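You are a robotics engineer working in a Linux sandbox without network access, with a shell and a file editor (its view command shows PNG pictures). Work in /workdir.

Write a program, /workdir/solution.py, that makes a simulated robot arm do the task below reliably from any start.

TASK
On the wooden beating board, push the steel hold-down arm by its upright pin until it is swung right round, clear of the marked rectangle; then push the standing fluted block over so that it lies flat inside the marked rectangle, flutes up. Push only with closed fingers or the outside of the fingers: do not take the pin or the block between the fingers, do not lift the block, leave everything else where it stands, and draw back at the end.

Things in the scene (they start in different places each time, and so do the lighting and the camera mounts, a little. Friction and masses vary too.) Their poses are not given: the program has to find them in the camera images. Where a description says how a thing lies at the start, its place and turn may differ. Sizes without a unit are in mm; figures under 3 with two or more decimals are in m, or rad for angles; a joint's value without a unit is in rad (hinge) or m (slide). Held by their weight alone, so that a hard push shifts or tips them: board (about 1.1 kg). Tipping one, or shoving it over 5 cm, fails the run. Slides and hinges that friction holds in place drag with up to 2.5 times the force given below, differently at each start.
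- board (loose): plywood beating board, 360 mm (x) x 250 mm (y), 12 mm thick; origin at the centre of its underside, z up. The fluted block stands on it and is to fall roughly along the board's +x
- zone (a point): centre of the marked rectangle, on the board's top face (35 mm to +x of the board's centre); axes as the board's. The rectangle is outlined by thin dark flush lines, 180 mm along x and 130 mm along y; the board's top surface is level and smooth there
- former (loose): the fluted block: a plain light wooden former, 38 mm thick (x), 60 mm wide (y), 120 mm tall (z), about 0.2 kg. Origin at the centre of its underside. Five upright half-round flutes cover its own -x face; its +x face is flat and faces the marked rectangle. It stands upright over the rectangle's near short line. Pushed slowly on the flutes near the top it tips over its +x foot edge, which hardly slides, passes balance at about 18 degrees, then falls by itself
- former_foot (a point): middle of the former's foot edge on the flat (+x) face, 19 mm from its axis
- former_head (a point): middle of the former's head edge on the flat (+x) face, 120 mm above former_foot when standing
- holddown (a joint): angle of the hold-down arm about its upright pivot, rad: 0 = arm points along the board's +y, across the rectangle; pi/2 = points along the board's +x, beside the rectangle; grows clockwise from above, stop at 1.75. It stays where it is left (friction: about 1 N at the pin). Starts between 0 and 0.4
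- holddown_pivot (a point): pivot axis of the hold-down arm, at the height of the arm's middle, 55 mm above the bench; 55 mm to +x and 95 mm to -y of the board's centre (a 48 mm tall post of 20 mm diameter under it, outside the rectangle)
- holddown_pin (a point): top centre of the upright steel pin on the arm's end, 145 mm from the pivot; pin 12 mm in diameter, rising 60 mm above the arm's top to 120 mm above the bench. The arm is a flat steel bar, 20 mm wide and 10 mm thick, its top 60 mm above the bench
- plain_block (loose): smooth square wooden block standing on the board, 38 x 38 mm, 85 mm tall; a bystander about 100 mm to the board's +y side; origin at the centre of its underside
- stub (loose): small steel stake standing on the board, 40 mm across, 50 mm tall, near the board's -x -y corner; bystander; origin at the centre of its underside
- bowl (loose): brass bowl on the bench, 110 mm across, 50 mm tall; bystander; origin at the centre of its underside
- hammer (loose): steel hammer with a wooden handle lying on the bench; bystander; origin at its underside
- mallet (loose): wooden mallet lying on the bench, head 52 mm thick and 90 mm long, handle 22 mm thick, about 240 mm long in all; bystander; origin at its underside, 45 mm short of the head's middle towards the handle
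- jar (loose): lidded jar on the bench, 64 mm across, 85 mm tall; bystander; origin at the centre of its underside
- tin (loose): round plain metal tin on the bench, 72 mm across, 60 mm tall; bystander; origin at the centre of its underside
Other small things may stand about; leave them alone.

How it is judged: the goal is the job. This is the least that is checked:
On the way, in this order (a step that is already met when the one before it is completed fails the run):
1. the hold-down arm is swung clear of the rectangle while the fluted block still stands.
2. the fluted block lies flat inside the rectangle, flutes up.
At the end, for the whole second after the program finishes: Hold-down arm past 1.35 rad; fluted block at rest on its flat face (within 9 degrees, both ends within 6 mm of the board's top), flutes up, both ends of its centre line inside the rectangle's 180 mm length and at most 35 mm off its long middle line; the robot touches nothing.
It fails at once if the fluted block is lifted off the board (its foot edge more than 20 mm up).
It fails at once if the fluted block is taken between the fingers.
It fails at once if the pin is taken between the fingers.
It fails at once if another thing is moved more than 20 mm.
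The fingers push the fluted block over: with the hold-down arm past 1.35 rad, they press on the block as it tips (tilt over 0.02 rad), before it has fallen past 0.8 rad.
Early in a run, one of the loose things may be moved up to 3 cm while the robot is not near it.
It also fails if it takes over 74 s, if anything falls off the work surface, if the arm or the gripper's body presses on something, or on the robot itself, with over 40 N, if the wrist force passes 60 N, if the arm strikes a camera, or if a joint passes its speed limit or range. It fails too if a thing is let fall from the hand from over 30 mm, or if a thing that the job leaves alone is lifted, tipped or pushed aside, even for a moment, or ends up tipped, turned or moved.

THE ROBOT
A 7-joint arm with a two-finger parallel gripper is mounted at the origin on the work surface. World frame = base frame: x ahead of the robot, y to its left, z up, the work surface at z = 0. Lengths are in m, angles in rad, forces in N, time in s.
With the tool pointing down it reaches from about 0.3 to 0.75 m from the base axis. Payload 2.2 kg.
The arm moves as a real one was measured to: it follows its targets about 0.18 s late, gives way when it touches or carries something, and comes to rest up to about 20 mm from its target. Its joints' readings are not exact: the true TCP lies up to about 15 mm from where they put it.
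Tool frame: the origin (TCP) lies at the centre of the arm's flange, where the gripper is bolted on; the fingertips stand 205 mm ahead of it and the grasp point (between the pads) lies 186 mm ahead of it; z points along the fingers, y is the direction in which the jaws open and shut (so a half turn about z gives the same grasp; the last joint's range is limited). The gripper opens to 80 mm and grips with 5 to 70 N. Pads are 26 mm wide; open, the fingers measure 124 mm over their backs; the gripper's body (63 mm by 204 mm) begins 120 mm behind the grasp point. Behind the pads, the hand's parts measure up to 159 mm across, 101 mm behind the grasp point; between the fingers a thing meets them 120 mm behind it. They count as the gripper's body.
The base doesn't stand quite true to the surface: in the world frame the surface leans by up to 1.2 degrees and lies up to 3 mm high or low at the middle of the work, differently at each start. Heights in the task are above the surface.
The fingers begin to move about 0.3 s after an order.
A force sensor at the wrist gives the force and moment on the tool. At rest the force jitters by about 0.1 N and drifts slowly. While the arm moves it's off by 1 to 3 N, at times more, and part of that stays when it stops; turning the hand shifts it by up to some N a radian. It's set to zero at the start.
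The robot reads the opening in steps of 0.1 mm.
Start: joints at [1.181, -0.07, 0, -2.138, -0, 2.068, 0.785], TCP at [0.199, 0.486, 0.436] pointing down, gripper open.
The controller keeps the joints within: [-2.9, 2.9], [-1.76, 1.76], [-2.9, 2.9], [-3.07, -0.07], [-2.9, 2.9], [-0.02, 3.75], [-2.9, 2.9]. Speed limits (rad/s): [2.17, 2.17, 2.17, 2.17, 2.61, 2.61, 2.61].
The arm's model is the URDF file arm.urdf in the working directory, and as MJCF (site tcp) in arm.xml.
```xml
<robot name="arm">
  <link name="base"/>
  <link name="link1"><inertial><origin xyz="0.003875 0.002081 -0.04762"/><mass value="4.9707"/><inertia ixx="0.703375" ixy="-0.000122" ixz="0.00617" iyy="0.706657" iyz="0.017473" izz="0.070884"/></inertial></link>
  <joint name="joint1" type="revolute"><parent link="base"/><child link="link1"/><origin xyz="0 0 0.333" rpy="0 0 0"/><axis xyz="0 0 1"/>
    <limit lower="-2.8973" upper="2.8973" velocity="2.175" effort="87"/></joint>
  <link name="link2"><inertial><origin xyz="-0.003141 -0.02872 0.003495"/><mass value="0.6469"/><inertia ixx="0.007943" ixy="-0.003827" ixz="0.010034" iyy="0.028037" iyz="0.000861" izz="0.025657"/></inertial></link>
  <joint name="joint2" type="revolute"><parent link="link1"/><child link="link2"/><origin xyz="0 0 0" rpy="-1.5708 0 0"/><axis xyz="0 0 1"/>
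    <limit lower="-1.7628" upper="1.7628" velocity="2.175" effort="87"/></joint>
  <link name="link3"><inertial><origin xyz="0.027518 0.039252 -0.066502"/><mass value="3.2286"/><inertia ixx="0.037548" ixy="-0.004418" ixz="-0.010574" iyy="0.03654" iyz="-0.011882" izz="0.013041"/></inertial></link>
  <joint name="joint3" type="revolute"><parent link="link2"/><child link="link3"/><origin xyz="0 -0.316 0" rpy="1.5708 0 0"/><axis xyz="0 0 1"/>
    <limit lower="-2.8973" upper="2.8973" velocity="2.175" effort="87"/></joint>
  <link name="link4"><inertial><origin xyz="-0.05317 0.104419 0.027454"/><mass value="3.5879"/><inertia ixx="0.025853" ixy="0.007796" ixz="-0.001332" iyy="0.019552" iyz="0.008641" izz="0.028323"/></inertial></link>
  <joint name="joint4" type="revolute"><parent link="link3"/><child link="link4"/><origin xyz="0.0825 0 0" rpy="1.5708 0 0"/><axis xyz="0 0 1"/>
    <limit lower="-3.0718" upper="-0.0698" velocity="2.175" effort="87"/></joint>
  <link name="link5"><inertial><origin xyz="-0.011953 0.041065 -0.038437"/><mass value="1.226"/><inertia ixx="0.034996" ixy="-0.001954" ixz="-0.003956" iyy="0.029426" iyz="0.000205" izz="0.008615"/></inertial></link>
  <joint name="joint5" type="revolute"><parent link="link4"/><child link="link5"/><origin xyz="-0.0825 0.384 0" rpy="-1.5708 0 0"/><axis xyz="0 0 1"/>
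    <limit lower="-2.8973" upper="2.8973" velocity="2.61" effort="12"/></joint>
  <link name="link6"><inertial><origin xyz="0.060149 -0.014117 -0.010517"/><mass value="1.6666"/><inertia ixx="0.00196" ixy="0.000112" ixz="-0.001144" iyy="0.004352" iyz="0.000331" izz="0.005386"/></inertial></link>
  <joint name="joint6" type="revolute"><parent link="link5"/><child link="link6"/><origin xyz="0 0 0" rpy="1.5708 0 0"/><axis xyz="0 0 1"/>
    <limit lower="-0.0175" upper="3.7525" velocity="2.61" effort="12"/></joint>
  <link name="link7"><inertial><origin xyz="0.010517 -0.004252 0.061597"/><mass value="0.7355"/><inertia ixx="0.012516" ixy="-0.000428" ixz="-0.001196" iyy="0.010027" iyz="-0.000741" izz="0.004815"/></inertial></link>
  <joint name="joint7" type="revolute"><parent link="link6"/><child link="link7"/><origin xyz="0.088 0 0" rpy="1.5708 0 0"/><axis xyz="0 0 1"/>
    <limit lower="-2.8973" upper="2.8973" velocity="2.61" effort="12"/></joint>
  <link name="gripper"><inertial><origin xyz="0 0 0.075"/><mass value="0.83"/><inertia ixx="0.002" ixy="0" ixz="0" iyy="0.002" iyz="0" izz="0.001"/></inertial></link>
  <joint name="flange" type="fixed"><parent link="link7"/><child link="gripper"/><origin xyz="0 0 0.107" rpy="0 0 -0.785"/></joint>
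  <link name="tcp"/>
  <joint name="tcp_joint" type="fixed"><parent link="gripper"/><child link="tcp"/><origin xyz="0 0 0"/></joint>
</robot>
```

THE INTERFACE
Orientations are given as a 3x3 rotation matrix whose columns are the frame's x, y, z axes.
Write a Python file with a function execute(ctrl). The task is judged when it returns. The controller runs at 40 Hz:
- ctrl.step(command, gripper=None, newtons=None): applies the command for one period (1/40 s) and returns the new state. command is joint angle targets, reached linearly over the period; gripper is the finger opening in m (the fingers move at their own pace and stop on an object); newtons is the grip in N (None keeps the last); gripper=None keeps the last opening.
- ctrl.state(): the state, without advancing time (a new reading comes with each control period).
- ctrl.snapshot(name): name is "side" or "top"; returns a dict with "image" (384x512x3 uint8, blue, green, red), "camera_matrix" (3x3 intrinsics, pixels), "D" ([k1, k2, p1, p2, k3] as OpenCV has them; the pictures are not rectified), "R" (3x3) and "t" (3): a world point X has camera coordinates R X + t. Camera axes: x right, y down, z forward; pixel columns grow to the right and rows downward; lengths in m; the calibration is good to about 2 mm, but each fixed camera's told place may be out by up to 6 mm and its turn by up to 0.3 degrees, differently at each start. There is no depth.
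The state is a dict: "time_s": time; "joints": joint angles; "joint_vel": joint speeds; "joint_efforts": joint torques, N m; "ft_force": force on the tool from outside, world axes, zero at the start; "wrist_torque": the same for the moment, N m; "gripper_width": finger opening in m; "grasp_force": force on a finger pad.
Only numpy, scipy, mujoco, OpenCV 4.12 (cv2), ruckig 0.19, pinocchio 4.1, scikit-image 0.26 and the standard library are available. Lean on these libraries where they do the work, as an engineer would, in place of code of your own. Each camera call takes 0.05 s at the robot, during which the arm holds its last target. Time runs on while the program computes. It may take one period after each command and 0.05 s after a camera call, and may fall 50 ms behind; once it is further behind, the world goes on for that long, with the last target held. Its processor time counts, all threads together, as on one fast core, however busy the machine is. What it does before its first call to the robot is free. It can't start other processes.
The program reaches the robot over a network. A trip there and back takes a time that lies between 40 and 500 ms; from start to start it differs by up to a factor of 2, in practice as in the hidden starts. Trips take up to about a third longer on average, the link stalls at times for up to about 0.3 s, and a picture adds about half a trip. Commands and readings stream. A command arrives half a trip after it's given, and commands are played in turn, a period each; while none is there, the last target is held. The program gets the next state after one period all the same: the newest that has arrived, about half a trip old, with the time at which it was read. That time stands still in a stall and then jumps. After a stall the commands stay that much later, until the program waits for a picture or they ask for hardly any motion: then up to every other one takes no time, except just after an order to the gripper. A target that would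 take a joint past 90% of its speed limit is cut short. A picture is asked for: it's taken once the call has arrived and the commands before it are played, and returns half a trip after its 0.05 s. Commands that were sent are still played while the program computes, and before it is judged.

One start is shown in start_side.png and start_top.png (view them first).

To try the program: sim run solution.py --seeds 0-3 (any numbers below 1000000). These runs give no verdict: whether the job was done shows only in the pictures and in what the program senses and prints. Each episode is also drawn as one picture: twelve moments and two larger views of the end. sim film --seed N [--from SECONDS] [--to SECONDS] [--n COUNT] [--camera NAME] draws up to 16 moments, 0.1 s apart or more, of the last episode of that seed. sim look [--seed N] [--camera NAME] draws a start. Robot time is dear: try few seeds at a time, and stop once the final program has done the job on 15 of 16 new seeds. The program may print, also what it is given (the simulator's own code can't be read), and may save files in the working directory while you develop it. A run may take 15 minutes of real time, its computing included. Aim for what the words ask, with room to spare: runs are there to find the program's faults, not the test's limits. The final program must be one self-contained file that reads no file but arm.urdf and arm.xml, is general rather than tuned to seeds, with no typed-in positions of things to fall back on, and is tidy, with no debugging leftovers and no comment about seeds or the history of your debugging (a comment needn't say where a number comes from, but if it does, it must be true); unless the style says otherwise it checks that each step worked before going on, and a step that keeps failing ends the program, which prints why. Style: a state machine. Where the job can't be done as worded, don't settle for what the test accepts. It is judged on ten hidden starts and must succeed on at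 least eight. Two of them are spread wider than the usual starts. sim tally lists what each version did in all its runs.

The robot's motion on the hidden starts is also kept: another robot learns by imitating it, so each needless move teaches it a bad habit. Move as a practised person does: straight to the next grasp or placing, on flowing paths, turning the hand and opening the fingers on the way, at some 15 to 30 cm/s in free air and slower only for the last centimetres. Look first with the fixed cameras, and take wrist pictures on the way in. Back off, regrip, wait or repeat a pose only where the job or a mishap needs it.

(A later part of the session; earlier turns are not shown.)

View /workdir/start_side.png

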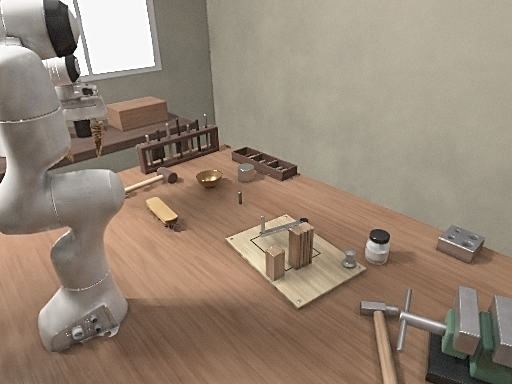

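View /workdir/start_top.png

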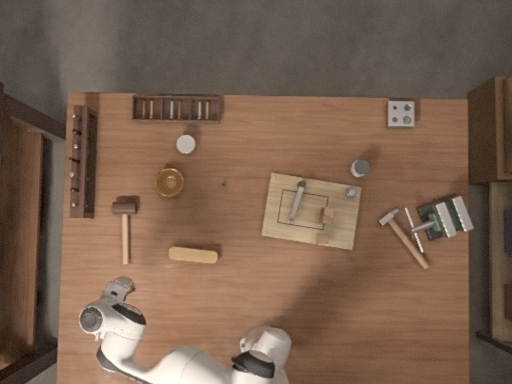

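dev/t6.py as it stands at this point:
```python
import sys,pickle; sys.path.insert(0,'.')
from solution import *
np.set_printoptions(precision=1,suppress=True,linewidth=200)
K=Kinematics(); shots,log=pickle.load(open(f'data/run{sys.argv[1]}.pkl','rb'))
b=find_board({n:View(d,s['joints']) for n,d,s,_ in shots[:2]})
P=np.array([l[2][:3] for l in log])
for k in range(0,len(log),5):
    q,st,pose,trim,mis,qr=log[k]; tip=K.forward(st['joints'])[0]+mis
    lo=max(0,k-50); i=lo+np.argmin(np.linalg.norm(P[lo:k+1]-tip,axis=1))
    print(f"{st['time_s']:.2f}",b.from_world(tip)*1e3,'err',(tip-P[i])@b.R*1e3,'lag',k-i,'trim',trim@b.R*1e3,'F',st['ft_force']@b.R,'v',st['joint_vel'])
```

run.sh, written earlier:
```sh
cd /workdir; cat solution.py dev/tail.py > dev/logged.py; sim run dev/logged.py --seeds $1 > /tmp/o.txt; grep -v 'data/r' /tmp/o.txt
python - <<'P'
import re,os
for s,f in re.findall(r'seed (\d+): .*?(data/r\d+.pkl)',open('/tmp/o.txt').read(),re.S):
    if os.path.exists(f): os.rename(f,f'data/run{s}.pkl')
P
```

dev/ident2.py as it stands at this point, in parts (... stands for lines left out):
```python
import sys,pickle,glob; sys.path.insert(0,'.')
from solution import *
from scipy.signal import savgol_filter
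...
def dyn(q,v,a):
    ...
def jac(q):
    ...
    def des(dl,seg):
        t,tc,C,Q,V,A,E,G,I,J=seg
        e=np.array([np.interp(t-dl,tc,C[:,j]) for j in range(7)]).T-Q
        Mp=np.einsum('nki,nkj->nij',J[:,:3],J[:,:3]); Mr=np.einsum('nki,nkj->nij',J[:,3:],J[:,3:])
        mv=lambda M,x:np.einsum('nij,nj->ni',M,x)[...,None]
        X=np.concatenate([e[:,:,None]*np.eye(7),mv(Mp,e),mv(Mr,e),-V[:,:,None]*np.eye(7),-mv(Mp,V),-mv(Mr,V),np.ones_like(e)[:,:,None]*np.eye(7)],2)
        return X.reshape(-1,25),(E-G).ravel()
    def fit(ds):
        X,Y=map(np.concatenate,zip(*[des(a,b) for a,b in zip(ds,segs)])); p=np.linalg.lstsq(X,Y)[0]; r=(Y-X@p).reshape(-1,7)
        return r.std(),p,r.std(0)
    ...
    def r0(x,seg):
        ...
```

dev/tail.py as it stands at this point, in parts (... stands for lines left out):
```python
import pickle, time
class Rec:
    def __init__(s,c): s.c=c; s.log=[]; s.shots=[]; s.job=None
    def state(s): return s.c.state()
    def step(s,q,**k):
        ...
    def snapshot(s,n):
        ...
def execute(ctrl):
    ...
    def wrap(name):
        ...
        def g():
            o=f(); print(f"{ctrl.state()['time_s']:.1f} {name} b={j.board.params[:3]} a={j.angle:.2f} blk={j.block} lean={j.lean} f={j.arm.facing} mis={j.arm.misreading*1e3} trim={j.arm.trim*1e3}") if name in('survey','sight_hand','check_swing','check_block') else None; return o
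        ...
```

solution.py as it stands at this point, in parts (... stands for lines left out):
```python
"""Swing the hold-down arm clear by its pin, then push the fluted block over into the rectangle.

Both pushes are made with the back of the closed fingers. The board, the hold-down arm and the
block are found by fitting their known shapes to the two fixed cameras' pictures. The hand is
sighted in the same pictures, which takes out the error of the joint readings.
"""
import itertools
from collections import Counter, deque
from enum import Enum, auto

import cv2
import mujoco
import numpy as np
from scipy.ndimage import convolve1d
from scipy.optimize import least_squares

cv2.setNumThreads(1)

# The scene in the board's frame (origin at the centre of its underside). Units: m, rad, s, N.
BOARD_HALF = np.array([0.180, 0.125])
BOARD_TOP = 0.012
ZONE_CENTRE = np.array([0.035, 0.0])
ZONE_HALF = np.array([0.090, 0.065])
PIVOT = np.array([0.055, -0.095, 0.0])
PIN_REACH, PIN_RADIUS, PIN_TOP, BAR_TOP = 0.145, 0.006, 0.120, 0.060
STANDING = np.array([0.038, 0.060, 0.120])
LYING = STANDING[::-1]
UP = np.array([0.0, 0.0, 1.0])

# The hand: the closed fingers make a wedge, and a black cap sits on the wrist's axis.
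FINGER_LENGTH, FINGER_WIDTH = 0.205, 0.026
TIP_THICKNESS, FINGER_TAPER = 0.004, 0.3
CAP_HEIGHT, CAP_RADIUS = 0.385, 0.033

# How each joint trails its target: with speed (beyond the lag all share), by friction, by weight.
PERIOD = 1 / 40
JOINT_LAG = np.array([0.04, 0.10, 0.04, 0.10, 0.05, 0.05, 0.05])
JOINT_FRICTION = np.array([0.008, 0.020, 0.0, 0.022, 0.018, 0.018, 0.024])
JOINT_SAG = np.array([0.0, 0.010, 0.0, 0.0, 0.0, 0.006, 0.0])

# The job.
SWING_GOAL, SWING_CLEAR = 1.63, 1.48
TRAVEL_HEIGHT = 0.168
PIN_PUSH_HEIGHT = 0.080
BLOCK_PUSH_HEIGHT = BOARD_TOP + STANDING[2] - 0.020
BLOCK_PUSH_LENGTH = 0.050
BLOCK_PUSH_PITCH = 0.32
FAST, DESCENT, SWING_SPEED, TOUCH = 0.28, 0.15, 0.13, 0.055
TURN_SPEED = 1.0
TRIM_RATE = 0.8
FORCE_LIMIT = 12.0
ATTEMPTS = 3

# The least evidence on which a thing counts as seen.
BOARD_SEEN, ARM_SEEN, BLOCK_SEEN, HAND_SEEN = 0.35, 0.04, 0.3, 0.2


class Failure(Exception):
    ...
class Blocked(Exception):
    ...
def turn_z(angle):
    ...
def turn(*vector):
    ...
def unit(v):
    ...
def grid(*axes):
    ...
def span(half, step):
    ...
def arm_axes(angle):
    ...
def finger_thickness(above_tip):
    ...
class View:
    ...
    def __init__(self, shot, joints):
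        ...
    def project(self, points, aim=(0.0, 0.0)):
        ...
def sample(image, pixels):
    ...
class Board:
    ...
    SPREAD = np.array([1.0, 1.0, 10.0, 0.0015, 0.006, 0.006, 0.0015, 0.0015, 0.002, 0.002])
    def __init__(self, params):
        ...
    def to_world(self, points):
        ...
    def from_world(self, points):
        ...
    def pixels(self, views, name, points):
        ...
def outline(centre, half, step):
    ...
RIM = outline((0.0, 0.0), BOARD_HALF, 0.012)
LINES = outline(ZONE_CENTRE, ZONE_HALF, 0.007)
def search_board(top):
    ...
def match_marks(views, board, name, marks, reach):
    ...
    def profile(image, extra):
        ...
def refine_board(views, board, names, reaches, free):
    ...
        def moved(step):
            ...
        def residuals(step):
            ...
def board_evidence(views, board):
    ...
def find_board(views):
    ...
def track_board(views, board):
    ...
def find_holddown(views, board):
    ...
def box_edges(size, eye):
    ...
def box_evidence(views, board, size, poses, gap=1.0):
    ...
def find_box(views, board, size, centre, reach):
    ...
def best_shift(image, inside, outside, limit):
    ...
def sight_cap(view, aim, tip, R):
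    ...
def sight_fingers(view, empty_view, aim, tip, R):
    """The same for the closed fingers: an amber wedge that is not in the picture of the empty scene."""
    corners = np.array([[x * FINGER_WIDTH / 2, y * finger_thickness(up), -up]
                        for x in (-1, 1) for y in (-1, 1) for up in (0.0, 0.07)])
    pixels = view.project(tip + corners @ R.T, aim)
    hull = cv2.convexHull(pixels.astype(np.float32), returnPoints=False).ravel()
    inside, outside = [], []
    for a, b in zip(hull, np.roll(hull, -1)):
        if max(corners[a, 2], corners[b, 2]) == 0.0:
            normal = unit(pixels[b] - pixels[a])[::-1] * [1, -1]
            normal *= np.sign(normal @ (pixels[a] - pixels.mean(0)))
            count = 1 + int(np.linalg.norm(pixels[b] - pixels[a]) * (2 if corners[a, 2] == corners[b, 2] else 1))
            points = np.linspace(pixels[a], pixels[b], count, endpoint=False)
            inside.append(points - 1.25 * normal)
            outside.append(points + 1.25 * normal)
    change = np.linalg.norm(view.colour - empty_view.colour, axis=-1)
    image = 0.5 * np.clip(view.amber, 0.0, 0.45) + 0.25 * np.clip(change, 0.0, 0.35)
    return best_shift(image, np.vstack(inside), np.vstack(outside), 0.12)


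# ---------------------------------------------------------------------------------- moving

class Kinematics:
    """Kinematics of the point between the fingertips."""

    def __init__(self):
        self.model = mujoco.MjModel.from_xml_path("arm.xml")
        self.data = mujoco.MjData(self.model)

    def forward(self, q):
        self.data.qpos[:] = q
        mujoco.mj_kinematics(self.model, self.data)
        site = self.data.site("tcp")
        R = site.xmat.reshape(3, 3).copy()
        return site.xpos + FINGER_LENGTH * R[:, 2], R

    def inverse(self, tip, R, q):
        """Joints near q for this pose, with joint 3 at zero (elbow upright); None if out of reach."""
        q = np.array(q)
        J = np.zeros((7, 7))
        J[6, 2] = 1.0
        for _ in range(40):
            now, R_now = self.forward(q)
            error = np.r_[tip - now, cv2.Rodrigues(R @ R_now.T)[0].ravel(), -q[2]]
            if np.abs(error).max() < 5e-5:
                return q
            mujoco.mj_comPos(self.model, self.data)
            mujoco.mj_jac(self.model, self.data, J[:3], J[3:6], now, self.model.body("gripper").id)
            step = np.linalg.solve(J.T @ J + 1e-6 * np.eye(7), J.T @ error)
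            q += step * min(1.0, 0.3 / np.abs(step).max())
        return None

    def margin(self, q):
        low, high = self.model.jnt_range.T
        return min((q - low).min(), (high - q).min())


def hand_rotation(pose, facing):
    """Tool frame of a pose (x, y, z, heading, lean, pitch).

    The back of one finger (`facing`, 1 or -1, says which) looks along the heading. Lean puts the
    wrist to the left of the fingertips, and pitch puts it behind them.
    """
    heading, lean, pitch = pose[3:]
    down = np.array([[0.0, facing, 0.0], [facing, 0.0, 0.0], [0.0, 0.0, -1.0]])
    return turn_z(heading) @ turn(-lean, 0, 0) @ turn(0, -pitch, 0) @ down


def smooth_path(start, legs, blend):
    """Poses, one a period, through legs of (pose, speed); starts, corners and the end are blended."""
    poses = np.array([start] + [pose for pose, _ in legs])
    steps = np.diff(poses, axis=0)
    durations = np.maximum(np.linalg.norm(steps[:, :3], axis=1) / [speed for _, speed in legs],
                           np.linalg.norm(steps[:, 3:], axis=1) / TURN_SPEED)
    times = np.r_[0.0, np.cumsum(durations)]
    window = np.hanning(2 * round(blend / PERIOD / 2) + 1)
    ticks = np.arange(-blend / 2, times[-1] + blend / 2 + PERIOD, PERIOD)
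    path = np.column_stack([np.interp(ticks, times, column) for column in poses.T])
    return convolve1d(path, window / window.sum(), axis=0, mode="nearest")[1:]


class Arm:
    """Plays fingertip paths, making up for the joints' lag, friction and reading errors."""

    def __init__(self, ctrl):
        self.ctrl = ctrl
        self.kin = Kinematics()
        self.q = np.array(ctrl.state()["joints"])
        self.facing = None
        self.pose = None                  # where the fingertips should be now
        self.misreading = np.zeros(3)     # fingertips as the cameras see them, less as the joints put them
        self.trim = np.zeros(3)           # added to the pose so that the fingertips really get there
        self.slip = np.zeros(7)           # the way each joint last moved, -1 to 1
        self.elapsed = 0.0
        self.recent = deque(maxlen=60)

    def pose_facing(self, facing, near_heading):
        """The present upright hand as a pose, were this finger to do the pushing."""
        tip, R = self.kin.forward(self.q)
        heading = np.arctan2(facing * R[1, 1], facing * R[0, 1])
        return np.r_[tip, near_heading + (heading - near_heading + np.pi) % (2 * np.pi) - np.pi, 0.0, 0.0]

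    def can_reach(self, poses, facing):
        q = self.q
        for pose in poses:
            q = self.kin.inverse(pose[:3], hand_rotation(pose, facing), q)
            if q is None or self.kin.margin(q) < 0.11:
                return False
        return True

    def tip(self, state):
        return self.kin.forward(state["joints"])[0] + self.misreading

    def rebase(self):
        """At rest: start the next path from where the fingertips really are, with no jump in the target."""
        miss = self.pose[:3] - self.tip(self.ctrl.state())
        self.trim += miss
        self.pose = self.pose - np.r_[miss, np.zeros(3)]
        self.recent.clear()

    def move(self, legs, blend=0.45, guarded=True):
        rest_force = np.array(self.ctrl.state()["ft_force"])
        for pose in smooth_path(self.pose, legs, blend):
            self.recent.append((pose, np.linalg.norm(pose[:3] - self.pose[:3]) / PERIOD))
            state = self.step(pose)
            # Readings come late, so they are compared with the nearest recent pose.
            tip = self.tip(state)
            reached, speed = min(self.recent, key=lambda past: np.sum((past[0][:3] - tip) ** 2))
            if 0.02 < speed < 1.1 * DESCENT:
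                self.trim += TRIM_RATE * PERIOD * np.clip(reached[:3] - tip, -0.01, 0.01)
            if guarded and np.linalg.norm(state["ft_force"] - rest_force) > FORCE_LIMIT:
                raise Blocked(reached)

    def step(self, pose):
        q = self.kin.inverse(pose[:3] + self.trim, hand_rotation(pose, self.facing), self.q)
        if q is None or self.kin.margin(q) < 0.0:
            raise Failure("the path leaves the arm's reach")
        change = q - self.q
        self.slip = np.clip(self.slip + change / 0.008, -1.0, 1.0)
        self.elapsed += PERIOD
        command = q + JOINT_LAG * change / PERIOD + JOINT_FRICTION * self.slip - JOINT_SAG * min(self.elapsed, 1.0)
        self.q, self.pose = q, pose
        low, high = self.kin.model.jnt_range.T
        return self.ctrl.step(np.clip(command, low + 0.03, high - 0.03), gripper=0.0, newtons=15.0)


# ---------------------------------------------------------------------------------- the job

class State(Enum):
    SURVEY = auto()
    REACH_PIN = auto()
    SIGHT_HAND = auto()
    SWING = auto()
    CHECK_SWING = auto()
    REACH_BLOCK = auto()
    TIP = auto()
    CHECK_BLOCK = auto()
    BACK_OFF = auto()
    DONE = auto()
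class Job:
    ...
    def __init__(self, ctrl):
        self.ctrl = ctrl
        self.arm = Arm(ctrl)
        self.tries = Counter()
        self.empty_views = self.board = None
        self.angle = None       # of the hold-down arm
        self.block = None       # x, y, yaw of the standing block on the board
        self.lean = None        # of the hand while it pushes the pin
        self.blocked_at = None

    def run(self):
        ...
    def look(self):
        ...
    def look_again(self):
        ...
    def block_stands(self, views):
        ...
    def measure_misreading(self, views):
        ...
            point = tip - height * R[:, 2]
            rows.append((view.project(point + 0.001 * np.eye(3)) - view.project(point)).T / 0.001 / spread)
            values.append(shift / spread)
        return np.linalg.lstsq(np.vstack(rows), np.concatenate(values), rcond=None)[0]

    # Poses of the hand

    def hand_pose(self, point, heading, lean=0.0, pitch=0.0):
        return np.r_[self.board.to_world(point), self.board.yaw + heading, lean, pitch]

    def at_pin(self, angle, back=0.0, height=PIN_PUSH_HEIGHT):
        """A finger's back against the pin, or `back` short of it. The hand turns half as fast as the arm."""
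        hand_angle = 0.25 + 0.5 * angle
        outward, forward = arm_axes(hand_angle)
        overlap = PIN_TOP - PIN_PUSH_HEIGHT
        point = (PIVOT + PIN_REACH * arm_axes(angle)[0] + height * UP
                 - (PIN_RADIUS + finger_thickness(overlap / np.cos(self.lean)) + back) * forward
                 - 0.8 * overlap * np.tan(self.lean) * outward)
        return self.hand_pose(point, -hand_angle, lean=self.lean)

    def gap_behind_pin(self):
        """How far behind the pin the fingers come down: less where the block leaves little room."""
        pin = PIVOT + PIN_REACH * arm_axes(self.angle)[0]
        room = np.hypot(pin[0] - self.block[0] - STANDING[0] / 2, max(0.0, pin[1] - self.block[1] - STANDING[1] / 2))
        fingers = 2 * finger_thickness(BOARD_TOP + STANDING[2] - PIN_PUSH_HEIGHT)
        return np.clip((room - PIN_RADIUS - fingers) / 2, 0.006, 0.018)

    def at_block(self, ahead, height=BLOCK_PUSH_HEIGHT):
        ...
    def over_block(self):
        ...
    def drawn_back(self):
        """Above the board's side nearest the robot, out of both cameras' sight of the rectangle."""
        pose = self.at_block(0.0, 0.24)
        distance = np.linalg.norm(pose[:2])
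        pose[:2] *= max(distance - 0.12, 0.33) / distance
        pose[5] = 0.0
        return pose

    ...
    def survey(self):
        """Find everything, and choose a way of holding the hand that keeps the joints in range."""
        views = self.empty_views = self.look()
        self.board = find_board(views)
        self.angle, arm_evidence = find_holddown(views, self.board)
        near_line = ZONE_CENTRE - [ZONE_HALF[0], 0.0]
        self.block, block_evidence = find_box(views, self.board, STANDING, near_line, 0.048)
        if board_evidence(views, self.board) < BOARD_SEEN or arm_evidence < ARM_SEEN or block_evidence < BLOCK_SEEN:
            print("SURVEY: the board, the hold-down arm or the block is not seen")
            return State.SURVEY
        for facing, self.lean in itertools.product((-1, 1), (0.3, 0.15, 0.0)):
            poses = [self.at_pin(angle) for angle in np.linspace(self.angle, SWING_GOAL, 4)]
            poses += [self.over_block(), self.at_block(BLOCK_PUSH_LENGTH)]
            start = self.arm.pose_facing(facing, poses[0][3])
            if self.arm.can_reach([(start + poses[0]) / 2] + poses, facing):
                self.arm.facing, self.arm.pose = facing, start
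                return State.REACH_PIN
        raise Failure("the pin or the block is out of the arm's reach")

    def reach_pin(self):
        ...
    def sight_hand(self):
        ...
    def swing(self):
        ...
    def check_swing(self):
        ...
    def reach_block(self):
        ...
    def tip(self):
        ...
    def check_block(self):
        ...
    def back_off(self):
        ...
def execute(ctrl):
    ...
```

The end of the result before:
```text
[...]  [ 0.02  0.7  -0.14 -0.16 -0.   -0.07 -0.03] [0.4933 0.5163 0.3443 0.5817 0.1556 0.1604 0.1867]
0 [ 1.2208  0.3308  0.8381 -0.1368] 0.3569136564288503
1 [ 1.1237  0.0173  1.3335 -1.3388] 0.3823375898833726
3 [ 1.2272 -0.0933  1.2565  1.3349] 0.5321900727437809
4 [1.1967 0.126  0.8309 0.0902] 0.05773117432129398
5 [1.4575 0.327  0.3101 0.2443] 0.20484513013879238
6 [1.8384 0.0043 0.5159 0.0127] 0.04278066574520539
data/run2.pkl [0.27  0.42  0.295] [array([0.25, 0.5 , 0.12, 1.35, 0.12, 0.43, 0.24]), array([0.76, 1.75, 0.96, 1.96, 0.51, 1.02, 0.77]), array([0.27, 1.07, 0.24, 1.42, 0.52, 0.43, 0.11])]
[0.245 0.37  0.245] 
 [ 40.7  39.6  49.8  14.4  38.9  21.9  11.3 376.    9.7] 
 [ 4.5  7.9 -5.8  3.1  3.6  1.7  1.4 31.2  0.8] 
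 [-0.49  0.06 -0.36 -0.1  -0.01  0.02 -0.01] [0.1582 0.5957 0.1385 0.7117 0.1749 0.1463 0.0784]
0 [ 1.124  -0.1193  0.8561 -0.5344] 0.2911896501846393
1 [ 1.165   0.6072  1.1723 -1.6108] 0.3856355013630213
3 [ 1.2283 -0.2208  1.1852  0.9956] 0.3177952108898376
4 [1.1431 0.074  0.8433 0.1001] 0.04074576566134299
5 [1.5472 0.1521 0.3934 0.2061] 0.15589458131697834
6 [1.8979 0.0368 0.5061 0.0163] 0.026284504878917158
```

```bash
cd /workdir; python - <<'E'
s=open('dev/ident2.py').read()
s=s[:s.index("    def fit(ds):")]
s+='''    p0=np.r_[40,30,50,25,35,25,10,400,15,4,6,5,5,3,2,1,37,2,np.zeros(7)]
    fr=[7,8,16,17]+list(range(18,25))
    def fit(ds):
        X,Y=map(np.concatenate,zip(*[des(a,b) for a,b in zip(ds,segs)])); Y=Y-X@p0; X=X[:,fr]; p=np.linalg.lstsq(X,Y)[0]; r=(Y-X@p).reshape(-1,7)
        return r.std(),p+p0[fr],r.std(0)
    ds=[.27]*len(segs)
    for it in range(3):
      for i in range(len(segs)): ds[i]=min(np.arange(0.1,.5,.005),key=lambda x:fit(ds[:i]+[x]+ds[i+1:])[0])
    print(ds,*fit(ds))
    V,E,G,I,J=[np.vstack([s[i] for s in segs]) for i in (4,6,7,8,9)]
    X=np.concatenate([I[:,:,None],np.sign(V)[:,:,None]*np.eye(7),J[:,2,:,None],np.ones_like(V)[:,:,None]*np.eye(7)[:,[0]]],2)
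    ok=abs(V)>.03; p=np.linalg.lstsq(X[ok],(E-G)[ok])[0]; r=(E-G-X@p); print(p,[ (r[ok[:,j],j].mean().round(2),r[ok[:,j],j].std().round(2)) for j in (0,1,3,4,5,6)])
'''
open('dev/ident3.py','w').write(s)
E
python dev/ident3.py data/run[012].pkl | sed 's/np.float64//g'
```

```text
[(0.27500000000000013), (0.27000000000000013), (0.27000000000000013)] 0.3023077461133187 [397.263   13.7913  35.368    1.6985  -0.3282   0.0284  -0.3221  -0.0482  -0.0145  -0.0152   0.0027] [0.3702 0.3365 0.2634 0.5355 0.0621 0.1366 0.104 ]
[ 1.146   0.834   1.3932  0.      1.1639  0.8403  0.4239  0.5376  2.7406 -0.5345] [((0.0), (0.34)), ((-0.14), (0.41)), ((-0.15), (0.37)), ((0.08), (0.05)), ((-0.03), (0.19)), ((-0.0), (0.03))]
[(0.2500000000000001), (0.2600000000000001), (0.24000000000000013), (0.2600000000000001), (0.2500000000000001)] 0.32575492463766015 [421.5049  17.6134  36.9284   2.1571   0.0376   0.5197   0.0102  -0.0593   0.0086  -0.0362  -0.0232] [0.4576 0.3475 0.3673 0.4499 0.1217 0.1291 0.2092]
[ 1.1432  0.9596  1.3074  0.      1.2204  0.8978  0.4294  0.5235  2.6371 -0.1892] [((0.0), (0.37)), ((0.09), (0.38)), ((0.17), (0.58)), ((0.07), (0.07)), ((-0.03), (0.21)), ((0.01), (0.05))]
[(0.23500000000000013), (0.3700000000000002), (0.24000000000000013)] 0.38987783331289855 [371.4798   9.4584  33.0245   1.1282  -0.4152  -0.0471  -0.3876  -0.0603   0.0299   0.0066   0.0293] [0.2168 0.6262 0.1216 0.7478 0.1378 0.1645 0.0692]
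[ 1.1579  0.8219  1.327  -0.      1.1743  0.8585  0.4268  0.5382  2.7072 -0.5148] [((0.0), (0.29)), ((-0.17), (0.39)), ((-0.2), (0.33)), ((0.1), (0.05)), ((-0.05), (0.16)), ((-0.01), (0.03))]
```

```bash
cd /workdir; python - <<'E'
s=open('solution.py').read()
def rep(a,b):
    global s
    assert s.count(a)==1,(a,s.count(a)); s=s.replace(a,b)
def between(a,b,new):
    global s
    i=s.index(a); j=s.index(b,i); s=s[:i]+new+s[j:]
between("# How each joint trails","# The job.",'''# The arm's servo as fitted to logged motion: springs and dampers at the joints and at the flange
# work against joint friction, inertia and a little weight that the servo does not make up for.
PERIOD = 1 / 40
JOINT_STIFFNESS = np.diag([40.0, 30.0, 50.0, 25.0, 35.0, 25.0, 10.0])
JOINT_DAMPING = np.diag([4.0, 6.0, 5.0, 5.0, 3.0, 2.0, 1.0])
FLANGE_STIFFNESS = np.diag([400.0] * 3 + [15.0] * 3)
FLANGE_DAMPING = np.diag([37.0] * 3 + [2.0] * 3)
JOINT_FRICTION = np.array([0.85, 1.3, 0.0, 1.15, 0.85, 0.42, 0.52])
INERTIA_SCALE, UNHELD_WEIGHT = 1.15, 2.7

''')
between("    def inverse(self","    def margin",'''    def jacobian(self, q, ahead):
        """Jacobian of the point `ahead` of the flange along the fingers."""
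        tip, R = self.forward(q)
        J = np.zeros((6, 7))
        mujoco.mj_comPos(self.model, self.data)
        mujoco.mj_jac(self.model, self.data, J[:3], J[3:], tip + (ahead - FINGER_LENGTH) * R[:, 2], self.hand)
        return J

    def correction(self, q, twist, elbow=0.0):
        """Joint change that moves the fingertips by `twist` and joint 3 by `elbow`."""
        J = np.vstack([self.jacobian(q, FINGER_LENGTH), np.eye(7)[2]])
        return np.linalg.solve(J.T @ J + 1e-6 * np.eye(7), J.T @ np.r_[twist, elbow])

    def inverse(self, tip, R, q):
        """Joints near q for this pose, with joint 3 at zero (elbow upright); None if out of reach."""
        for _ in range(40):
            now, R_now = self.forward(q)
            error = np.r_[tip - now, Rotation.from_matrix(R @ R_now.T).as_rotvec()]
            step = self.correction(q, error, -q[2])
            q = q + step * 0.3 / max(np.abs(step).max(), 0.3)
            if np.abs(error).max() < 2e-4:
                return q
        return None

    def servo_target(self, q, speed, acceleration, slip, weight):
        """The joint target under which the servo's springs make the arm move as given."""
        J = self.jacobian(q, 0.0)
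        self.data.qvel[:], self.data.qacc[:] = speed, acceleration
        mujoco.mj_inverse(self.model, self.data)
        torque = (INERTIA_SCALE * self.data.qfrc_inverse + (JOINT_DAMPING + J.T @ FLANGE_DAMPING @ J) @ speed
                  + JOINT_FRICTION * slip + weight * J[2])
        return q + np.linalg.solve(JOINT_STIFFNESS + J.T @ FLANGE_STIFFNESS @ J, torque)

''')
rep('''        self.data = mujoco.MjData(self.model)
''','''        self.model.opt.gravity[:] = 0.0
        self.data = mujoco.MjData(self.model)
        self.hand = self.model.body("gripper").id
''')
rep('"""Kinematics of the point between the fingertips."""','"""Kinematics of the point between the fingertips, and the servo\'s response."""')
s=s.replace("class Kinematics","class ArmModel").replace("Kinematics()","ArmModel()").replace("self.kin.","self.model.").replace("self.kin =","self.model =").replace("arm.kin.","arm.model.")
i=s.index("class ArmModel"); j=s.index("def hand_rotation"); s=s[:i]+s[i:j].replace("self.model","self.mj")+s[j:]
rep("from scipy.optimize import least_squares\n","from scipy.optimize import least_squares\nfrom scipy.spatial.transform import Rotation\n")
between("def hand_rotation","def smooth_path",'''def hand_rotation(pose, facing):
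    """Tool frame of a pose (x, y, z, heading, pitch).

    The back of one finger (`facing`, 1 or -1, says which) looks along the heading, and pitch puts
    the fingertips ahead of the wrist.
    """
    down = np.array([[0.0, facing, 0.0], [facing, 0.0, 0.0], [0.0, 0.0, -1.0]])
    return turn_z(pose[3]) @ turn(0, -pose[4], 0) @ down


''')
rep('''    ticks = np.arange(-blend / 2, times[-1] + blend / 2 + PERIOD, PERIOD)''','''    ticks = np.arange(-blend / 2, times[-1] + blend / 2 + 2 * PERIOD, PERIOD)''')
rep('mode="nearest")[1:]','mode="nearest")')
between("class Arm:","# ---------------------------------------------------------------------------------- the job",'''class Arm:
    """Plays fingertip paths, making up for the servo's give and for the joints' reading errors."""

    def __init__(self, ctrl):
        self.ctrl = ctrl
        self.model = ArmModel()
        self.q = np.array(ctrl.state()["joints"])
        self.facing = None
        self.pose = None                # where the fingertips should be now
        self.misreading = np.zeros(3)   # fingertips as the cameras see them, less as the joints put them
        self.trim = np.zeros(3)         # added to the pose so that the fingertips really get there
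        self.slip = np.zeros(7)         # the way each joint last moved, -1 to 1
        self.weight = 0.0               # how much of UNHELD_WEIGHT is made up for so far

    def pose_facing(self, facing, near_heading):
        """The present upright hand as a pose, were this finger to do the pushing."""
        tip, R = self.model.forward(self.q)
        heading = np.arctan2(facing * R[1, 1], facing * R[0, 1])
        return np.r_[tip, near_heading + (heading - near_heading + np.pi) % (2 * np.pi) - np.pi, 0.0]

    def joint_path(self, poses, facing, margin):
        """Joints for each pose in turn; None if one is out of reach or within `margin` of a limit."""
        path = [self.q]
        for pose in poses:
            path.append(self.model.inverse(pose[:3] + self.trim, hand_rotation(pose, facing), path[-1]))
            if path[-1] is None or self.model.margin(path[-1]) < margin:
                return None
        return np.array(path[1:])

    def tip(self, state):
        return self.model.forward(state["joints"])[0] + self.misreading

    def rebase(self):
        """At rest: start the next path from where the fingertips really are, with no jump in the target."""
        miss = self.pose[:3] - self.tip(self.ctrl.state())
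        self.trim += miss
        self.pose = self.pose - np.r_[miss, 0.0, 0.0]

    def move(self, legs, blend=0.5, guarded=True):
        poses = smooth_path(self.pose, legs, blend)
        joints = self.joint_path(poses, self.facing, 0.02)
        if joints is None:
            raise Failure("the path leaves the arm's reach")
        speeds = np.gradient(joints, PERIOD, axis=0)
        accelerations = np.gradient(speeds, PERIOD, axis=0)
        tip_speeds = np.linalg.norm(np.gradient(poses[:, :3], PERIOD, axis=0), axis=1)
        planned_trim = self.trim.copy()
        rest_force = np.array(self.ctrl.state()["ft_force"])
        for k, self.pose in enumerate(poses):
            self.q = joints[k] + self.model.correction(joints[k], np.r_[self.trim - planned_trim, np.zeros(3)])
            state = self.step(speeds[k], accelerations[k])
            # Readings come late, so they are compared with the nearest of the recent poses.
            first = max(0, k - LONGEST_DELAY)
            misses = poses[first:k + 1, :3] - self.tip(state)
            nearest = np.linalg.norm(misses, axis=1).argmin()
            if 0.02 < tip_speeds[first + nearest] < 1.1 * DESCENT:
                self.trim += TRIM_RATE * PERIOD * np.clip(misses[nearest], -0.01, 0.01)
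            if guarded and np.linalg.norm(state["ft_force"] - rest_force) > FORCE_LIMIT:
                raise Blocked(poses[first + nearest])

    def step(self, speed, acceleration):
        self.slip = np.clip(self.slip + speed * PERIOD / 0.004, -1.0, 1.0)
        self.weight = min(self.weight + 2 * PERIOD * UNHELD_WEIGHT, UNHELD_WEIGHT)
        target = self.model.servo_target(self.q, speed, acceleration, self.slip, self.weight)
        low, high = self.model.mj.jnt_range.T
        return self.ctrl.step(np.clip(target, low + 0.02, high - 0.02), gripper=0.0, newtons=15.0)


''')
rep("TRIM_RATE = 0.8\n","TRIM_RATE, LONGEST_DELAY = 0.8, 50      # per second; periods\n")
rep("Counter, deque","Counter")
rep("        self.lean = None        # of the hand while it pushes the pin\n","")
between("    def hand_pose","    def gap_behind",'''    def hand_pose(self, point, heading, pitch=0.0):
        return np.r_[self.board.to_world(point), self.board.yaw + heading, pitch]

    def at_pin(self, angle, back=0.0, height=PIN_PUSH_HEIGHT):
        """A finger's back against the pin, or `back` short of it. The hand turns less than the arm does."""
        hand_angle = 0.2 + 0.6 * angle
        behind = PIN_RADIUS + finger_thickness(PIN_TOP - PIN_PUSH_HEIGHT) + back
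        point = PIVOT + PIN_REACH * arm_axes(angle)[0] - behind * arm_axes(hand_angle)[1] + height * UP
        return self.hand_pose(point, -hand_angle)

''')
rep("pose[5] = 0.0","pose[4] = 0.0")
rep("for facing, self.lean in itertools.product((-1, 1), (0.3, 0.15, 0.0)):","for facing in (-1, 1):")
rep("if self.arm.can_reach([(start + poses[0]) / 2] + poses, facing):","if self.arm.joint_path([(start + poses[0]) / 2] + poses, facing, 0.15) is not None:")
rep("choose a way of holding the hand that keeps the joints in range","choose the pushing finger that keeps the wrist in range")
open('solution.py','w').write(s)
E
sed -i 's/ lean={j.lean}//' dev/tail.py; sed -i 's/Kinematics()/ArmModel()/' dev/t6.py dev/t5.py; bash dev/run.sh 1,5; python dev/t6.py 1 | cut -c1-130
```

```text
seed 1: ran (15.13 s, 0.47 s of it while the program computed)
  peaks (forces smoothed over 0.04 s; joint_speed as a share of its limit): {'wrist_N': 2.02, 'joint_speed': 0.66}
  printed:
    0.6 survey b=[ 0.562 -0.042  1.973] a=0.04 blk=[-0.049 -0.005  0.04 ] f=-1 mis=[0. 0. 0.] trim=[0. 0. 0.]
    4.4 sight_hand b=[ 0.562 -0.042  1.974] a=0.02 blk=[-0.049 -0.005  0.04 ] f=-1 mis=[-7.067  8.601 -6.695] trim=[ 4.974 -8.576  6.708]
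    10.1 check_swing b=[ 0.562 -0.042  1.972] a=1.59 blk=[-0.049 -0.005  0.04 ] f=-1 mis=[-7.067  8.601 -6.695] trim=[ 3.738 -7.646  7.564]
    Done: hold-down arm at 1.59 rad, block lying 26 mm inside the lines
    13.8 check_block b=[ 0.562 -0.042  1.972] a=1.59 blk=[-0.049 -0.005  0.04 ] f=-1 mis=[-7.067  8.601 -6.695] trim=[ 6.501 -9.05   6.337]
seed 5: ran (15.33 s, 0.46 s of it while the program computed)
  peaks (forces smoothed over 0.04 s; joint_speed as a share of its limit): {'wrist_N': 2.15, 'joint_speed': 0.74}
  printed:
    0.9 survey b=[ 0.496 -0.052  1.37 ] a=0.32 blk=[-0.053 -0.001  0.04 ] f=-1 mis=[0. 0. 0.] trim=[0. 0. 0.]
    4.5 sight_hand b=[ 0.495 -0.052  1.37 ] a=0.32 blk=[-0.053 -0.001  0.04 ] f=-1 mis=[-4.719  3.257 20.602] trim=[  3.195  -3.403 -20.406]
    10.2 check_swing b=[ 0.495 -0.052  1.37 ] a=1.64 blk=[-0.053 -0.001  0.04 ] f=-1 mis=[-4.719  3.257 20.602] trim=[  2.113  -1.597 -20.116]
    Done: hold-down arm at 1.64 rad, block lying 20 mm inside the lines
    13.9 check_block b=[ 0.495 -0.052  1.372] a=1.64 blk=[-0.053 -0.001  0.04 ] f=-1 mis=[-4.719  3.257 20.602] trim=[  3.241  -2.868 -20.572]
seed 1 drawn, picture: /workdir/pics/film_33_1.png
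seed 5 drawn, picture: /workdir/pics/film_33_5.png
2 run
0.63 [630.1 128.9 222.1] err [0. 0. 0.] lag 0 trim [0. 0. 0.] F [ 0.1 -0.  -0.1] v [-0.  0.  0.  0.  0.  0. -0.]
0.78 [630.1 128.9 222.1] err [0. 0. 0.] lag 5 trim [0. 0. 0.] F [ 0.  0. -0.] v [-0. -0. -0. -0. -0. -0.  0.]
0.88 [630.1 128.9 222.1] err [-0. -0. -0.] lag 10 trim [0. 0. 0.] F [ 0.1 -0.  -0.1] v [ 0.  0.  0.  0.  0. -0.  0.]
1.04 [629.9 129.  221.8] err [ 0.1  0.1 -0.2] lag 10 trim [0. 0. 0.] F [0.2 0.1 0.3] v [-0. -0.  0. -0.  0. -0. -0.]
1.16 [626.6 129.  220.3] err [-0.4  0.4 -1.6] lag 10 trim [-0. -0.  0.] F [ 1.   0.7 -0.6] v [-0.1 -0.1  0.  -0.1 -0.   0.   0. ]
1.27 [615.9 126.8 218.5] err [-1.  -0.7 -2.4] lag 10 trim [-0.  -0.   0.2] F [ 1.6 -0.3  0.4] v [-0.2 -0.2  0.  -0.3 -0.   0.1  0.
1.39 [596.1 123.7 217.7] err [-0.2 -1.4 -1.4] lag 10 trim [0.  0.  0.4] F [ 1.1 -0.8 -0.3] v [-0.3 -0.3  0.  -0.4  0.   0.1  0. ]
1.53 [562.6 119.7 216.3] err [ 2.2 -1.2  0.5] lag 9 trim [0.  0.  0.4] F [1.1 0.3 0.3] v [-0.5 -0.4  0.  -0.5 -0.   0.1  0. ]
1.65 [531.3 116.4 214.1] err [-1.7 -1.3  0.7] lag 10 trim [0.  0.  0.4] F [ 1.6  0.2 -0.3] v [-0.5 -0.4 -0.  -0.5 -0.   0.1 -0.1]
1.79 [495.  112.7 210.9] err [-3.4 -1.   0.5] lag 10 trim [0.  0.  0.4] F [1.4 0.8 0.5] v [-0.5 -0.3  0.  -0.4 -0.   0.1 -0.1]
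1.88 [471.3 110.1 208.5] err [ 0.6 -0.5  0.5] lag 11 trim [0.  0.  0.4] F [1.3 0.5 1.1] v [-0.6 -0.3 -0.  -0.3 -0.   0.1 -0.1]
2.03 [430.3 105.1 204.5] err [ 1.1 -0.7  0.2] lag 10 trim [0.  0.  0.4] F [ 0.7  0.1 -0.1] v [-0.6 -0.2  0.  -0.3 -0.   0.1 -0.2]
2.16 [395.3 100.8 201.3] err [ 0.7 -0.9  0.2] lag 10 trim [0.  0.  0.4] F [ 0.4 -0.9 -0.6] v [-0.7 -0.1 -0.  -0.2 -0.   0.1 -0.2]
2.29 [358.1  96.6 198. ] err [-1.8 -1.2 -0. ] lag 10 trim [0.  0.  0.4] F [ 0.  -0.9  0.8] v [-0.7 -0.1 -0.  -0.1  0.   0.1 -0.2]
2.42 [323.4  92.7 195. ] err [-1.9 -1.1 -0. ] lag 10 trim [0.  0.  0.4] F [-0.7  0.6  0.6] v [-0.7 -0.   0.  -0.1 -0.   0.1 -0.2]
2.54 [288.7  89.4 192.6] err [-1.9 -0.4  0.7] lag 10 trim [0.  0.  0.4] F [0.6 0.6 0.1] v [-0.7  0.   0.  -0.  -0.   0.1 -0.2]
2.66 [256.4  86.2 189.5] err [0.4 0.5 0.7] lag 10 trim [0.  0.  0.4] F [0.2 0.2 1.5] v [-0.7  0.1  0.   0.  -0.   0.1 -0.2]
2.79 [220.5  82.1 185.2] err [-0.8  0.3 -0.5] lag 10 trim [0.  0.  0.4] F [0.2 0.8 1.1] v [-0.6  0.3 -0.   0.2 -0.   0.1 -0.2]
2.92 [187.1  76.6 182.6] err [ 0.4 -1.2 -0. ] lag 10 trim [0.  0.  0.4] F [ 0.1  1.1 -0. ] v [-0.6  0.3  0.   0.2 -0.   0.1 -0.2]
3.02 [157.2  72.4 180.1] err [-1.8 -2.2 -0.1] lag 11 trim [0.  0.  0.4] F [-0.5  0.6 -0.1] v [-0.6  0.3  0.   0.3 -0.   0.1 -0.1]
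3.16 [119.8  68.  176.7] err [ 2.4 -1.8  0.2] lag 10 trim [0.  0.  0.4] F [-0.6  0.2  0.1] v [-0.6  0.4 -0.   0.3 -0.   0.1 -0.1]
3.28 [ 85.7  64.3 173.6] err [ 2.  -1.6  0.1] lag 10 trim [0.  0.  0.4] F [ 0.   0.  -0.6] v [-0.5  0.4  0.   0.4 -0.   0.  -0.1]
3.41 [ 56.2  61.1 171.1] err [ 1.7 -1.4  0.2] lag 10 trim [0.  0.  0.4] F [-1.2  0.   0.1] v [-0.4  0.3  0.   0.3 -0.   0.  -0. ]
3.52 [ 36.7  58.9 169.7] err [-1.  -1.7  0.3] lag 11 trim [0.1 0.1 0.4] F [-0.1  1.7 -0.4] v [-0.2  0.2  0.   0.2  0.   0.  -0. ]
3.65 [ 25.5  57.4 169.1] err [-0.4 -1.8  0.7] lag 11 trim [0.1 0.2 0.3] F [-0.4  0.6 -0.6] v [-0.1  0.1  0.   0.1  0.   0.  -0. ]
4.47 [ 31.6  60.2 161.5] err [-0. -0.  0.] lag 3 trim [-9.8 -1.2  6.8] F [ 0.5  0.7 -0.1] v [0. 0. 0. 0. 0. 0. 0.]
4.59 [ 31.6  60.2 161.5] err [-0. -0.  0.] lag 8 trim [-9.8 -1.2  6.8] F [ 0.5  0.7 -0.2] v [-0.  0. -0. -0. -0. -0.  0.]
4.71 [ 31.5  60.3 161.3] err [ 0.  0. -0.] lag 9 trim [-9.8 -1.2  6.8] F [0.3 0.7 0.1] v [-0.  0.  0.  0.  0.  0. -0.]
4.85 [ 29.   60.1 157.6] err [-0.3  0.1 -0.8] lag 9 trim [-9.8 -1.2  6.8] F [0.6 0.3 0.9] v [-0.1  0.1 -0.   0.  -0.   0.1 -0.1]
4.97 [ 23.6  59.3 147.2] err [-0.1  0.  -1.1] lag 9 trim [-9.8 -1.2  6.9] F [-0.   1.2  1.1] v [-0.1  0.3 -0.   0.   0.   0.2 -0.1
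5.05 [ 20.5  58.3 138.4] err [-0.3 -0.6 -0.6] lag 11 trim [-9.7 -1.2  7. ] F [-0.1  1.1  0.4] v [-0.   0.3  0.  -0.   0.   0.3 -0.
5.22 [ 18.8  58.5 112.8] err [ 0.1 -0.1 -0.7] lag 9 trim [-9.7 -1.1  7.1] F [0.8 0.2 0.1] v [-0.   0.2  0.  -0.2 -0.   0.4  0. ]
5.33 [19.3 59.5 97.4] err [ 0.4  0.9 -1.5] lag 10 trim [-9.7 -1.1  7. ] F [ 0.2  1.3 -0.6] v [-0.   0.2 -0.  -0.1 -0.   0.3 -0. ]
5.45 [19.7 60.1 86.2] err [-0.5  1.8 -1.3] lag 11 trim [-9.7 -1.3  7. ] F [-0.2  0.7 -0.9] v [ 0.   0.1 -0.  -0.1 -0.   0.2 -0. ]
5.58 [23.9 59.2 81.5] err [0.5 1.5 0. ] lag 12 trim [-9.7 -1.5  7.1] F [-0.2  0.7 -0.1] v [ 0.1  0.  -0.  -0.   0.   0.1  0.1]
5.72 [32.2 56.2 79.7] err [-0.1  0.4 -0.3] lag 10 trim [-9.7 -1.6  7. ] F [-0.6  1.4 -0.4] v [ 0.1 -0.  -0.  -0.  -0.   0.   0.2]
5.84 [39.1 55.5 79. ] err [-0.4  0.3 -1. ] lag 10 trim [-9.7 -1.6  7.1] F [-1.4  0.9  0.3] v [ 0.1 -0.1 -0.  -0.1  0.   0.   0.3]
5.97 [48.2 55.7 80. ] err [0.9 0.8 0. ] lag 11 trim [-9.7 -1.6  7.2] F [-1.5  1.9 -0.4] v [ 0.2 -0.1 -0.  -0.1  0.   0.   0.6]
6.08 [60.  55.2 80.7] err [-0.9  1.1  0.7] lag 11 trim [-9.7 -1.7  7.1] F [-2.1  1.3  0.7] v [ 0.2 -0.1  0.  -0.1 -0.   0.   0.7]
6.22 [79.2 52.3 80.8] err [-0.7  1.4  0.8] lag 10 trim [-9.7 -1.9  7.1] F [-0.1  1.2  0.3] v [ 0.3 -0.1 -0.  -0.1 -0.   0.   0.8]
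6.35 [94.9 48.1 80.5] err [-0.6  1.6  0.5] lag 10 trim [-9.6 -2.   7. ] F [-0.6  2.2 -0.2] v [ 0.3 -0.  -0.  -0.  -0.  -0.   0.8]
6.47 [109.1  42.9  80.4] err [1.6 1.3 0.4] lag 11 trim [-9.5 -2.2  7. ] F [-1.   1.1 -0.1] v [ 0.3  0.  -0.   0.   0.   0.   0.8]
6.59 [123.5  35.6  81.1] err [1.7 1.5 1.1] lag 11 trim [-9.6 -2.4  6.9] F [-0.3  2.8  0.2] v [ 0.3  0.1 -0.   0.1 -0.   0.   0.8]
6.72 [137.5  23.8  80.7] err [-0.3  0.8  0.7] lag 10 trim [-9.7 -2.5  6.8] F [-0.9  2.9  1.4] v [ 0.2  0.2 -0.   0.2 -0.  -0.1  0.
6.81 [145.8  16.3  80.2] err [ 0.6 -0.4  0.2] lag 12 trim [-9.7 -2.5  6.7] F [ 0.4  2.3 -0.3] v [ 0.2  0.2 -0.   0.2  0.  -0.1  0.
6.97 [159.9   0.8  79.5] err [-0.7  0.7 -0.5] lag 10 trim [-9.7 -2.5  6.8] F [1.  2.9 1.4] v [ 0.2  0.2 -0.   0.3 -0.  -0.1  0.7]
7.09 [169.5 -12.3  79.2] err [-0.4  0.8 -0.8] lag 10 trim [-9.7 -2.5  6.8] F [0.6 2.3 0.7] v [ 0.2  0.2  0.   0.3  0.  -0.1  0.7]
7.22 [177.6 -26.2  79. ] err [-0.  1. -1.] lag 10 trim [-9.7 -2.6  6.9] F [0.7 2.1 0.1] v [ 0.1  0.3  0.   0.4 -0.  -0.1  0.7]
7.33 [183.3 -38.9  78.9] err [ 0.7  0.3 -1.1] lag 11 trim [-9.8 -2.6  7. ] F [0.2 3.1 0.8] v [ 0.1  0.3 -0.   0.4 -0.  -0.1  0.7]
7.46 [188.5 -54.6  78.9] err [ 1.2 -0.4 -1.1] lag 11 trim [-9.8 -2.7  7.1] F [0.5 1.7 1.3] v [ 0.1  0.3 -0.   0.4 -0.  -0.1  0.6]
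7.57 [191.  -65.4  78.9] err [ 1.5 -0.8 -1.1] lag 12 trim [-9.9 -2.7  7.2] F [0.8 2.4 0.1] v [ 0.   0.2  0.   0.3 -0.  -0.1  0.4]
7.72 [192.4 -75.8  79.2] err [ 1.4 -0.6 -0.9] lag 11 trim [-10.1  -2.7   7.3] F [0.6 1.7 0.1] v [ 0.   0.1 -0.   0.2 -0.  -0.1  0.
7.84 [192.  -79.1  82.1] err [ 1.1  0.2 -0.1] lag 11 trim [-10.2  -2.6   7.4] F [ 1.3  1.8 -0.8] v [-0.  -0.  -0.   0.1  0.  -0.1 
7.96 [190.9 -78.7  94.7] err [ 1.7 -1.8  0.9] lag 11 trim [-10.3  -2.6   7.4] F [ 1.5 -0.3 -1.5] v [-0.  -0.4 -0.  -0.   0.  -0.3 
8.09 [186.3 -71.6 123.8] err [ 2.2 -4.1 -0.7] lag 10 trim [-10.4  -2.6   7.4] F [2.4 0.7 0.4] v [-0.1 -0.5  0.  -0.1 -0.  -0.4 -0.
8.21 [173.6 -62.5 144.9] err [-1.5 -1.5  1.7] lag 11 trim [-10.4  -2.6   7.4] F [3.1 0.5 0.5] v [-0.3 -0.4  0.  -0.2  0.1 -0.1 -0.
8.33 [151.4 -53.6 153.3] err [ 2.4 -0.3 -1.2] lag 10 trim [-10.4  -2.6   7.4] F [1.7 2.1 0.5] v [-0.5 -0.1  0.  -0.1  0.3  0.1 -1.
8.47 [121.  -47.1 155.6] err [-0.6  0.7 -0.7] lag 10 trim [-10.4  -2.6   7.4] F [ 0.9  0.4 -1.3] v [-0.5 -0.   0.  -0.   0.4  0.1 
8.60 [ 94.2 -41.1 157.2] err [ 0.1  1.2 -0.6] lag 10 trim [-10.4  -2.6   7.4] F [ 2.5  1.9 -1.4] v [-0.5  0.   0.   0.1  0.4  0.  
8.72 [ 66.2 -37.1 159.8] err [-0.2 -0.2  0.5] lag 10 trim [-10.4  -2.6   7.4] F [ 0.4  1.  -0.3] v [-0.5  0.2  0.   0.3  0.4 -0.3 
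8.83 [ 41.7 -33.7 161. ] err [-2.6 -1.1  0.5] lag 11 trim [-10.4  -2.6   7.4] F [-0.2  0.5  0. ] v [-0.5  0.3  0.   0.5  0.3 -0.4 
8.93 [ 21.1 -30.2 161.5] err [-1.1 -1.9 -0.2] lag 12 trim [-10.4  -2.6   7.4] F [ 1.1  1.7 -0.9] v [-0.5  0.4  0.   0.6  0.2 -0.5 
9.05 [ -6.8 -24.9 162.2] err [-1.5 -2.  -1.1] lag 12 trim [-10.4  -2.6   7.4] F [-0.2  0.1 -0.8] v [-0.5  0.5  0.   0.7  0.1 -0.6 
9.22 [-43.6 -17.5 163.8] err [ 0.4 -2.2 -1.6] lag 10 trim [-10.4  -2.6   7.4] F [0.  0.4 0.6] v [-0.4  0.6  0.   0.9 -0.  -0.8 -1.
9.35 [-70.1 -12.8 165.7] err [-0.1 -2.7 -1.1] lag 10 trim [-10.4  -2.6   7.4] F [-1.3  1.2 -0.2] v [-0.3  0.6 -0.   1.  -0.  -0.7 
9.47 [-87.2  -9.  167.4] err [-0.3 -2.2 -0.4] lag 10 trim [-10.4  -2.4   7.4] F [-1.4  0.8 -0.5] v [-0.1  0.3 -0.   0.5 -0.1 -0.4 
10.25 [-93.9  -7.8 167.8] err [-0.  -0.   0.1] lag 4 trim [-8.4 -0.4  7.7] F [-0.   0.5 -0.3] v [ 0. -0.  0.  0.  0. -0. -0.]
10.38 [-93.9  -7.8 167.9] err [-0.  -0.   0.1] lag 9 trim [-8.4 -0.4  7.7] F [-0.   0.5 -0.3] v [ 0. -0. -0.  0.  0.  0.  0.]
10.52 [-93.9  -7.8 167.5] err [ 0.   0.  -0.1] lag 10 trim [-8.4 -0.4  7.7] F [-0.2  0.5  0.2] v [ 0.  0. -0.  0.  0.  0. -0.]
10.63 [-93.2  -6.8 163.4] err [ 0.3  0.6 -0.5] lag 10 trim [-8.4 -0.4  7.7] F [-0.3  0.   0.4] v [-0.   0.   0.  -0.1 -0.   0.1 -0
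10.76 [-92.3  -4.  149.7] err [-0.3  2.3  0.9] lag 9 trim [-8.5 -0.5  7.7] F [ 0.6  0.7 -0.4] v [-0.   0.1  0.  -0.3  0.   0.3 -0.
10.88 [-90.9  -1.8 132.9] err [-0.7  4.1 -1.6] lag 10 trim [-8.4 -0.9  7.8] F [-0.3  1.2 -0.4] v [ 0.   0.1 -0.  -0.3  0.   0.3 -0
11.02 [-85.2  -2.9 118.1] err [0.7 2.8 0.6] lag 9 trim [-8.4 -1.2  7.8] F [-0.2  1.  -0.8] v [ 0.1 -0.   0.  -0.2  0.   0.2 -0. ]
11.14 [-79.3  -5.2 112.7] err [-0.4  0.4  0.5] lag 8 trim [-8.4 -1.4  7.7] F [-0.3  0.1 -0.9] v [ 0.1 -0.1  0.  -0.1  0.   0.1  0.
11.24 [-73.7  -5.5 111.8] err [-0.3 -0.1 -0.2] lag 9 trim [-8.4 -1.4  7.7] F [-0.1  0.2 -0.2] v [ 0.1 -0.1  0.  -0.2  0.   0.1  0.
11.40 [-65.6  -4.9 113.1] err [-0.5  0.4  1.1] lag 8 trim [-8.4 -1.4  7.7] F [-0.8  0.2 -0.6] v [ 0.1 -0.1  0.  -0.2  0.   0.1  0.
11.52 [-59.3  -4.6 113.8] err [0.4 0.6 1.8] lag 9 trim [-8.3 -1.5  7.6] F [-0.9  0.5 -0.1] v [ 0.1 -0.1 -0.  -0.2  0.   0.1  0.1]
11.60 [-54.5  -4.4 113.9] err [-0.4  0.6  1.9] lag 10 trim [-8.3 -1.6  7.4] F [-0.1  0.9 -0.1] v [ 0.1 -0.1 -0.  -0.2  0.   0.1  0
11.78 [-44.4  -4.2 113.5] err [0.1 0.7 1.5] lag 8 trim [-8.3 -1.6  7.2] F [-0.2  0.4 -0.2] v [ 0.1 -0.1 -0.  -0.2  0.   0.1  0. ]
11.89 [-37.7  -4.  113. ] err [-0.   0.8  1. ] lag 8 trim [-8.3 -1.7  7.1] F [0.3 0.4 0.2] v [ 0.1 -0.1 -0.  -0.2  0.   0.1  0. ]
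12.02 [-30.7  -3.8 112.7] err [0.1 0.8 0.5] lag 8 trim [-8.4 -1.8  7. ] F [-0.8 -0.1 -0.5] v [ 0.1 -0.1 -0.  -0.2  0.   0.1  0. ]
12.12 [-25.1  -3.7 113.6] err [ 1.   0.8 -0.7] lag 9 trim [-8.4 -1.9  7. ] F [-0.1  0.1 -1.2] v [ 0.1 -0.1 -0.  -0.1  0.   0.   0.
12.27 [-21.6  -4.9 121.8] err [ 1.6 -0.5  0.5] lag 10 trim [-8.5 -1.9  7. ] F [ 0.2 -0.4 -1.4] v [ 0.  -0.2 -0.  -0.   0.  -0.1  0
12.38 [-19.2  -4.2 136.7] err [ 2.8 -1.1 -0.8] lag 10 trim [-8.7 -1.8  7. ] F [-0.2 -0.1 -1.8] v [ 0.  -0.3 -0.  -0.  -0.1 -0.2  0
12.53 [-17.9   7.2 160.8] err [ 2.  -2.6 -1.1] lag 9 trim [-8.9 -1.8  6.9] F [-0.6 -0.3  0.1] v [ 0.  -0.8 -0.  -0.6 -0.4  0.1  0.
12.61 [-15.4  21.4 176.2] err [ 2.4 -1.1  1. ] lag 11 trim [-8.9 -1.8  6.9] F [-0.3 -0.4 -0. ] v [ 0.1 -1.   0.  -0.9 -0.5  0.3  0
12.77 [-10.9  53.9 204.9] err [2.  0.5 2.4] lag 10 trim [-8.9 -1.8  6.9] F [-0.6  1.6  1.2] v [ 0.1 -1.1  0.  -0.9 -0.6  0.3  0.4]
12.88 [ -7.4  76.2 223.1] err [ 1.6 -1.1 -0.2] lag 10 trim [-8.9 -1.8  6.9] F [0.4 1.  1.1] v [ 0.1 -0.8  0.  -0.6 -0.5  0.1  0.3]
```

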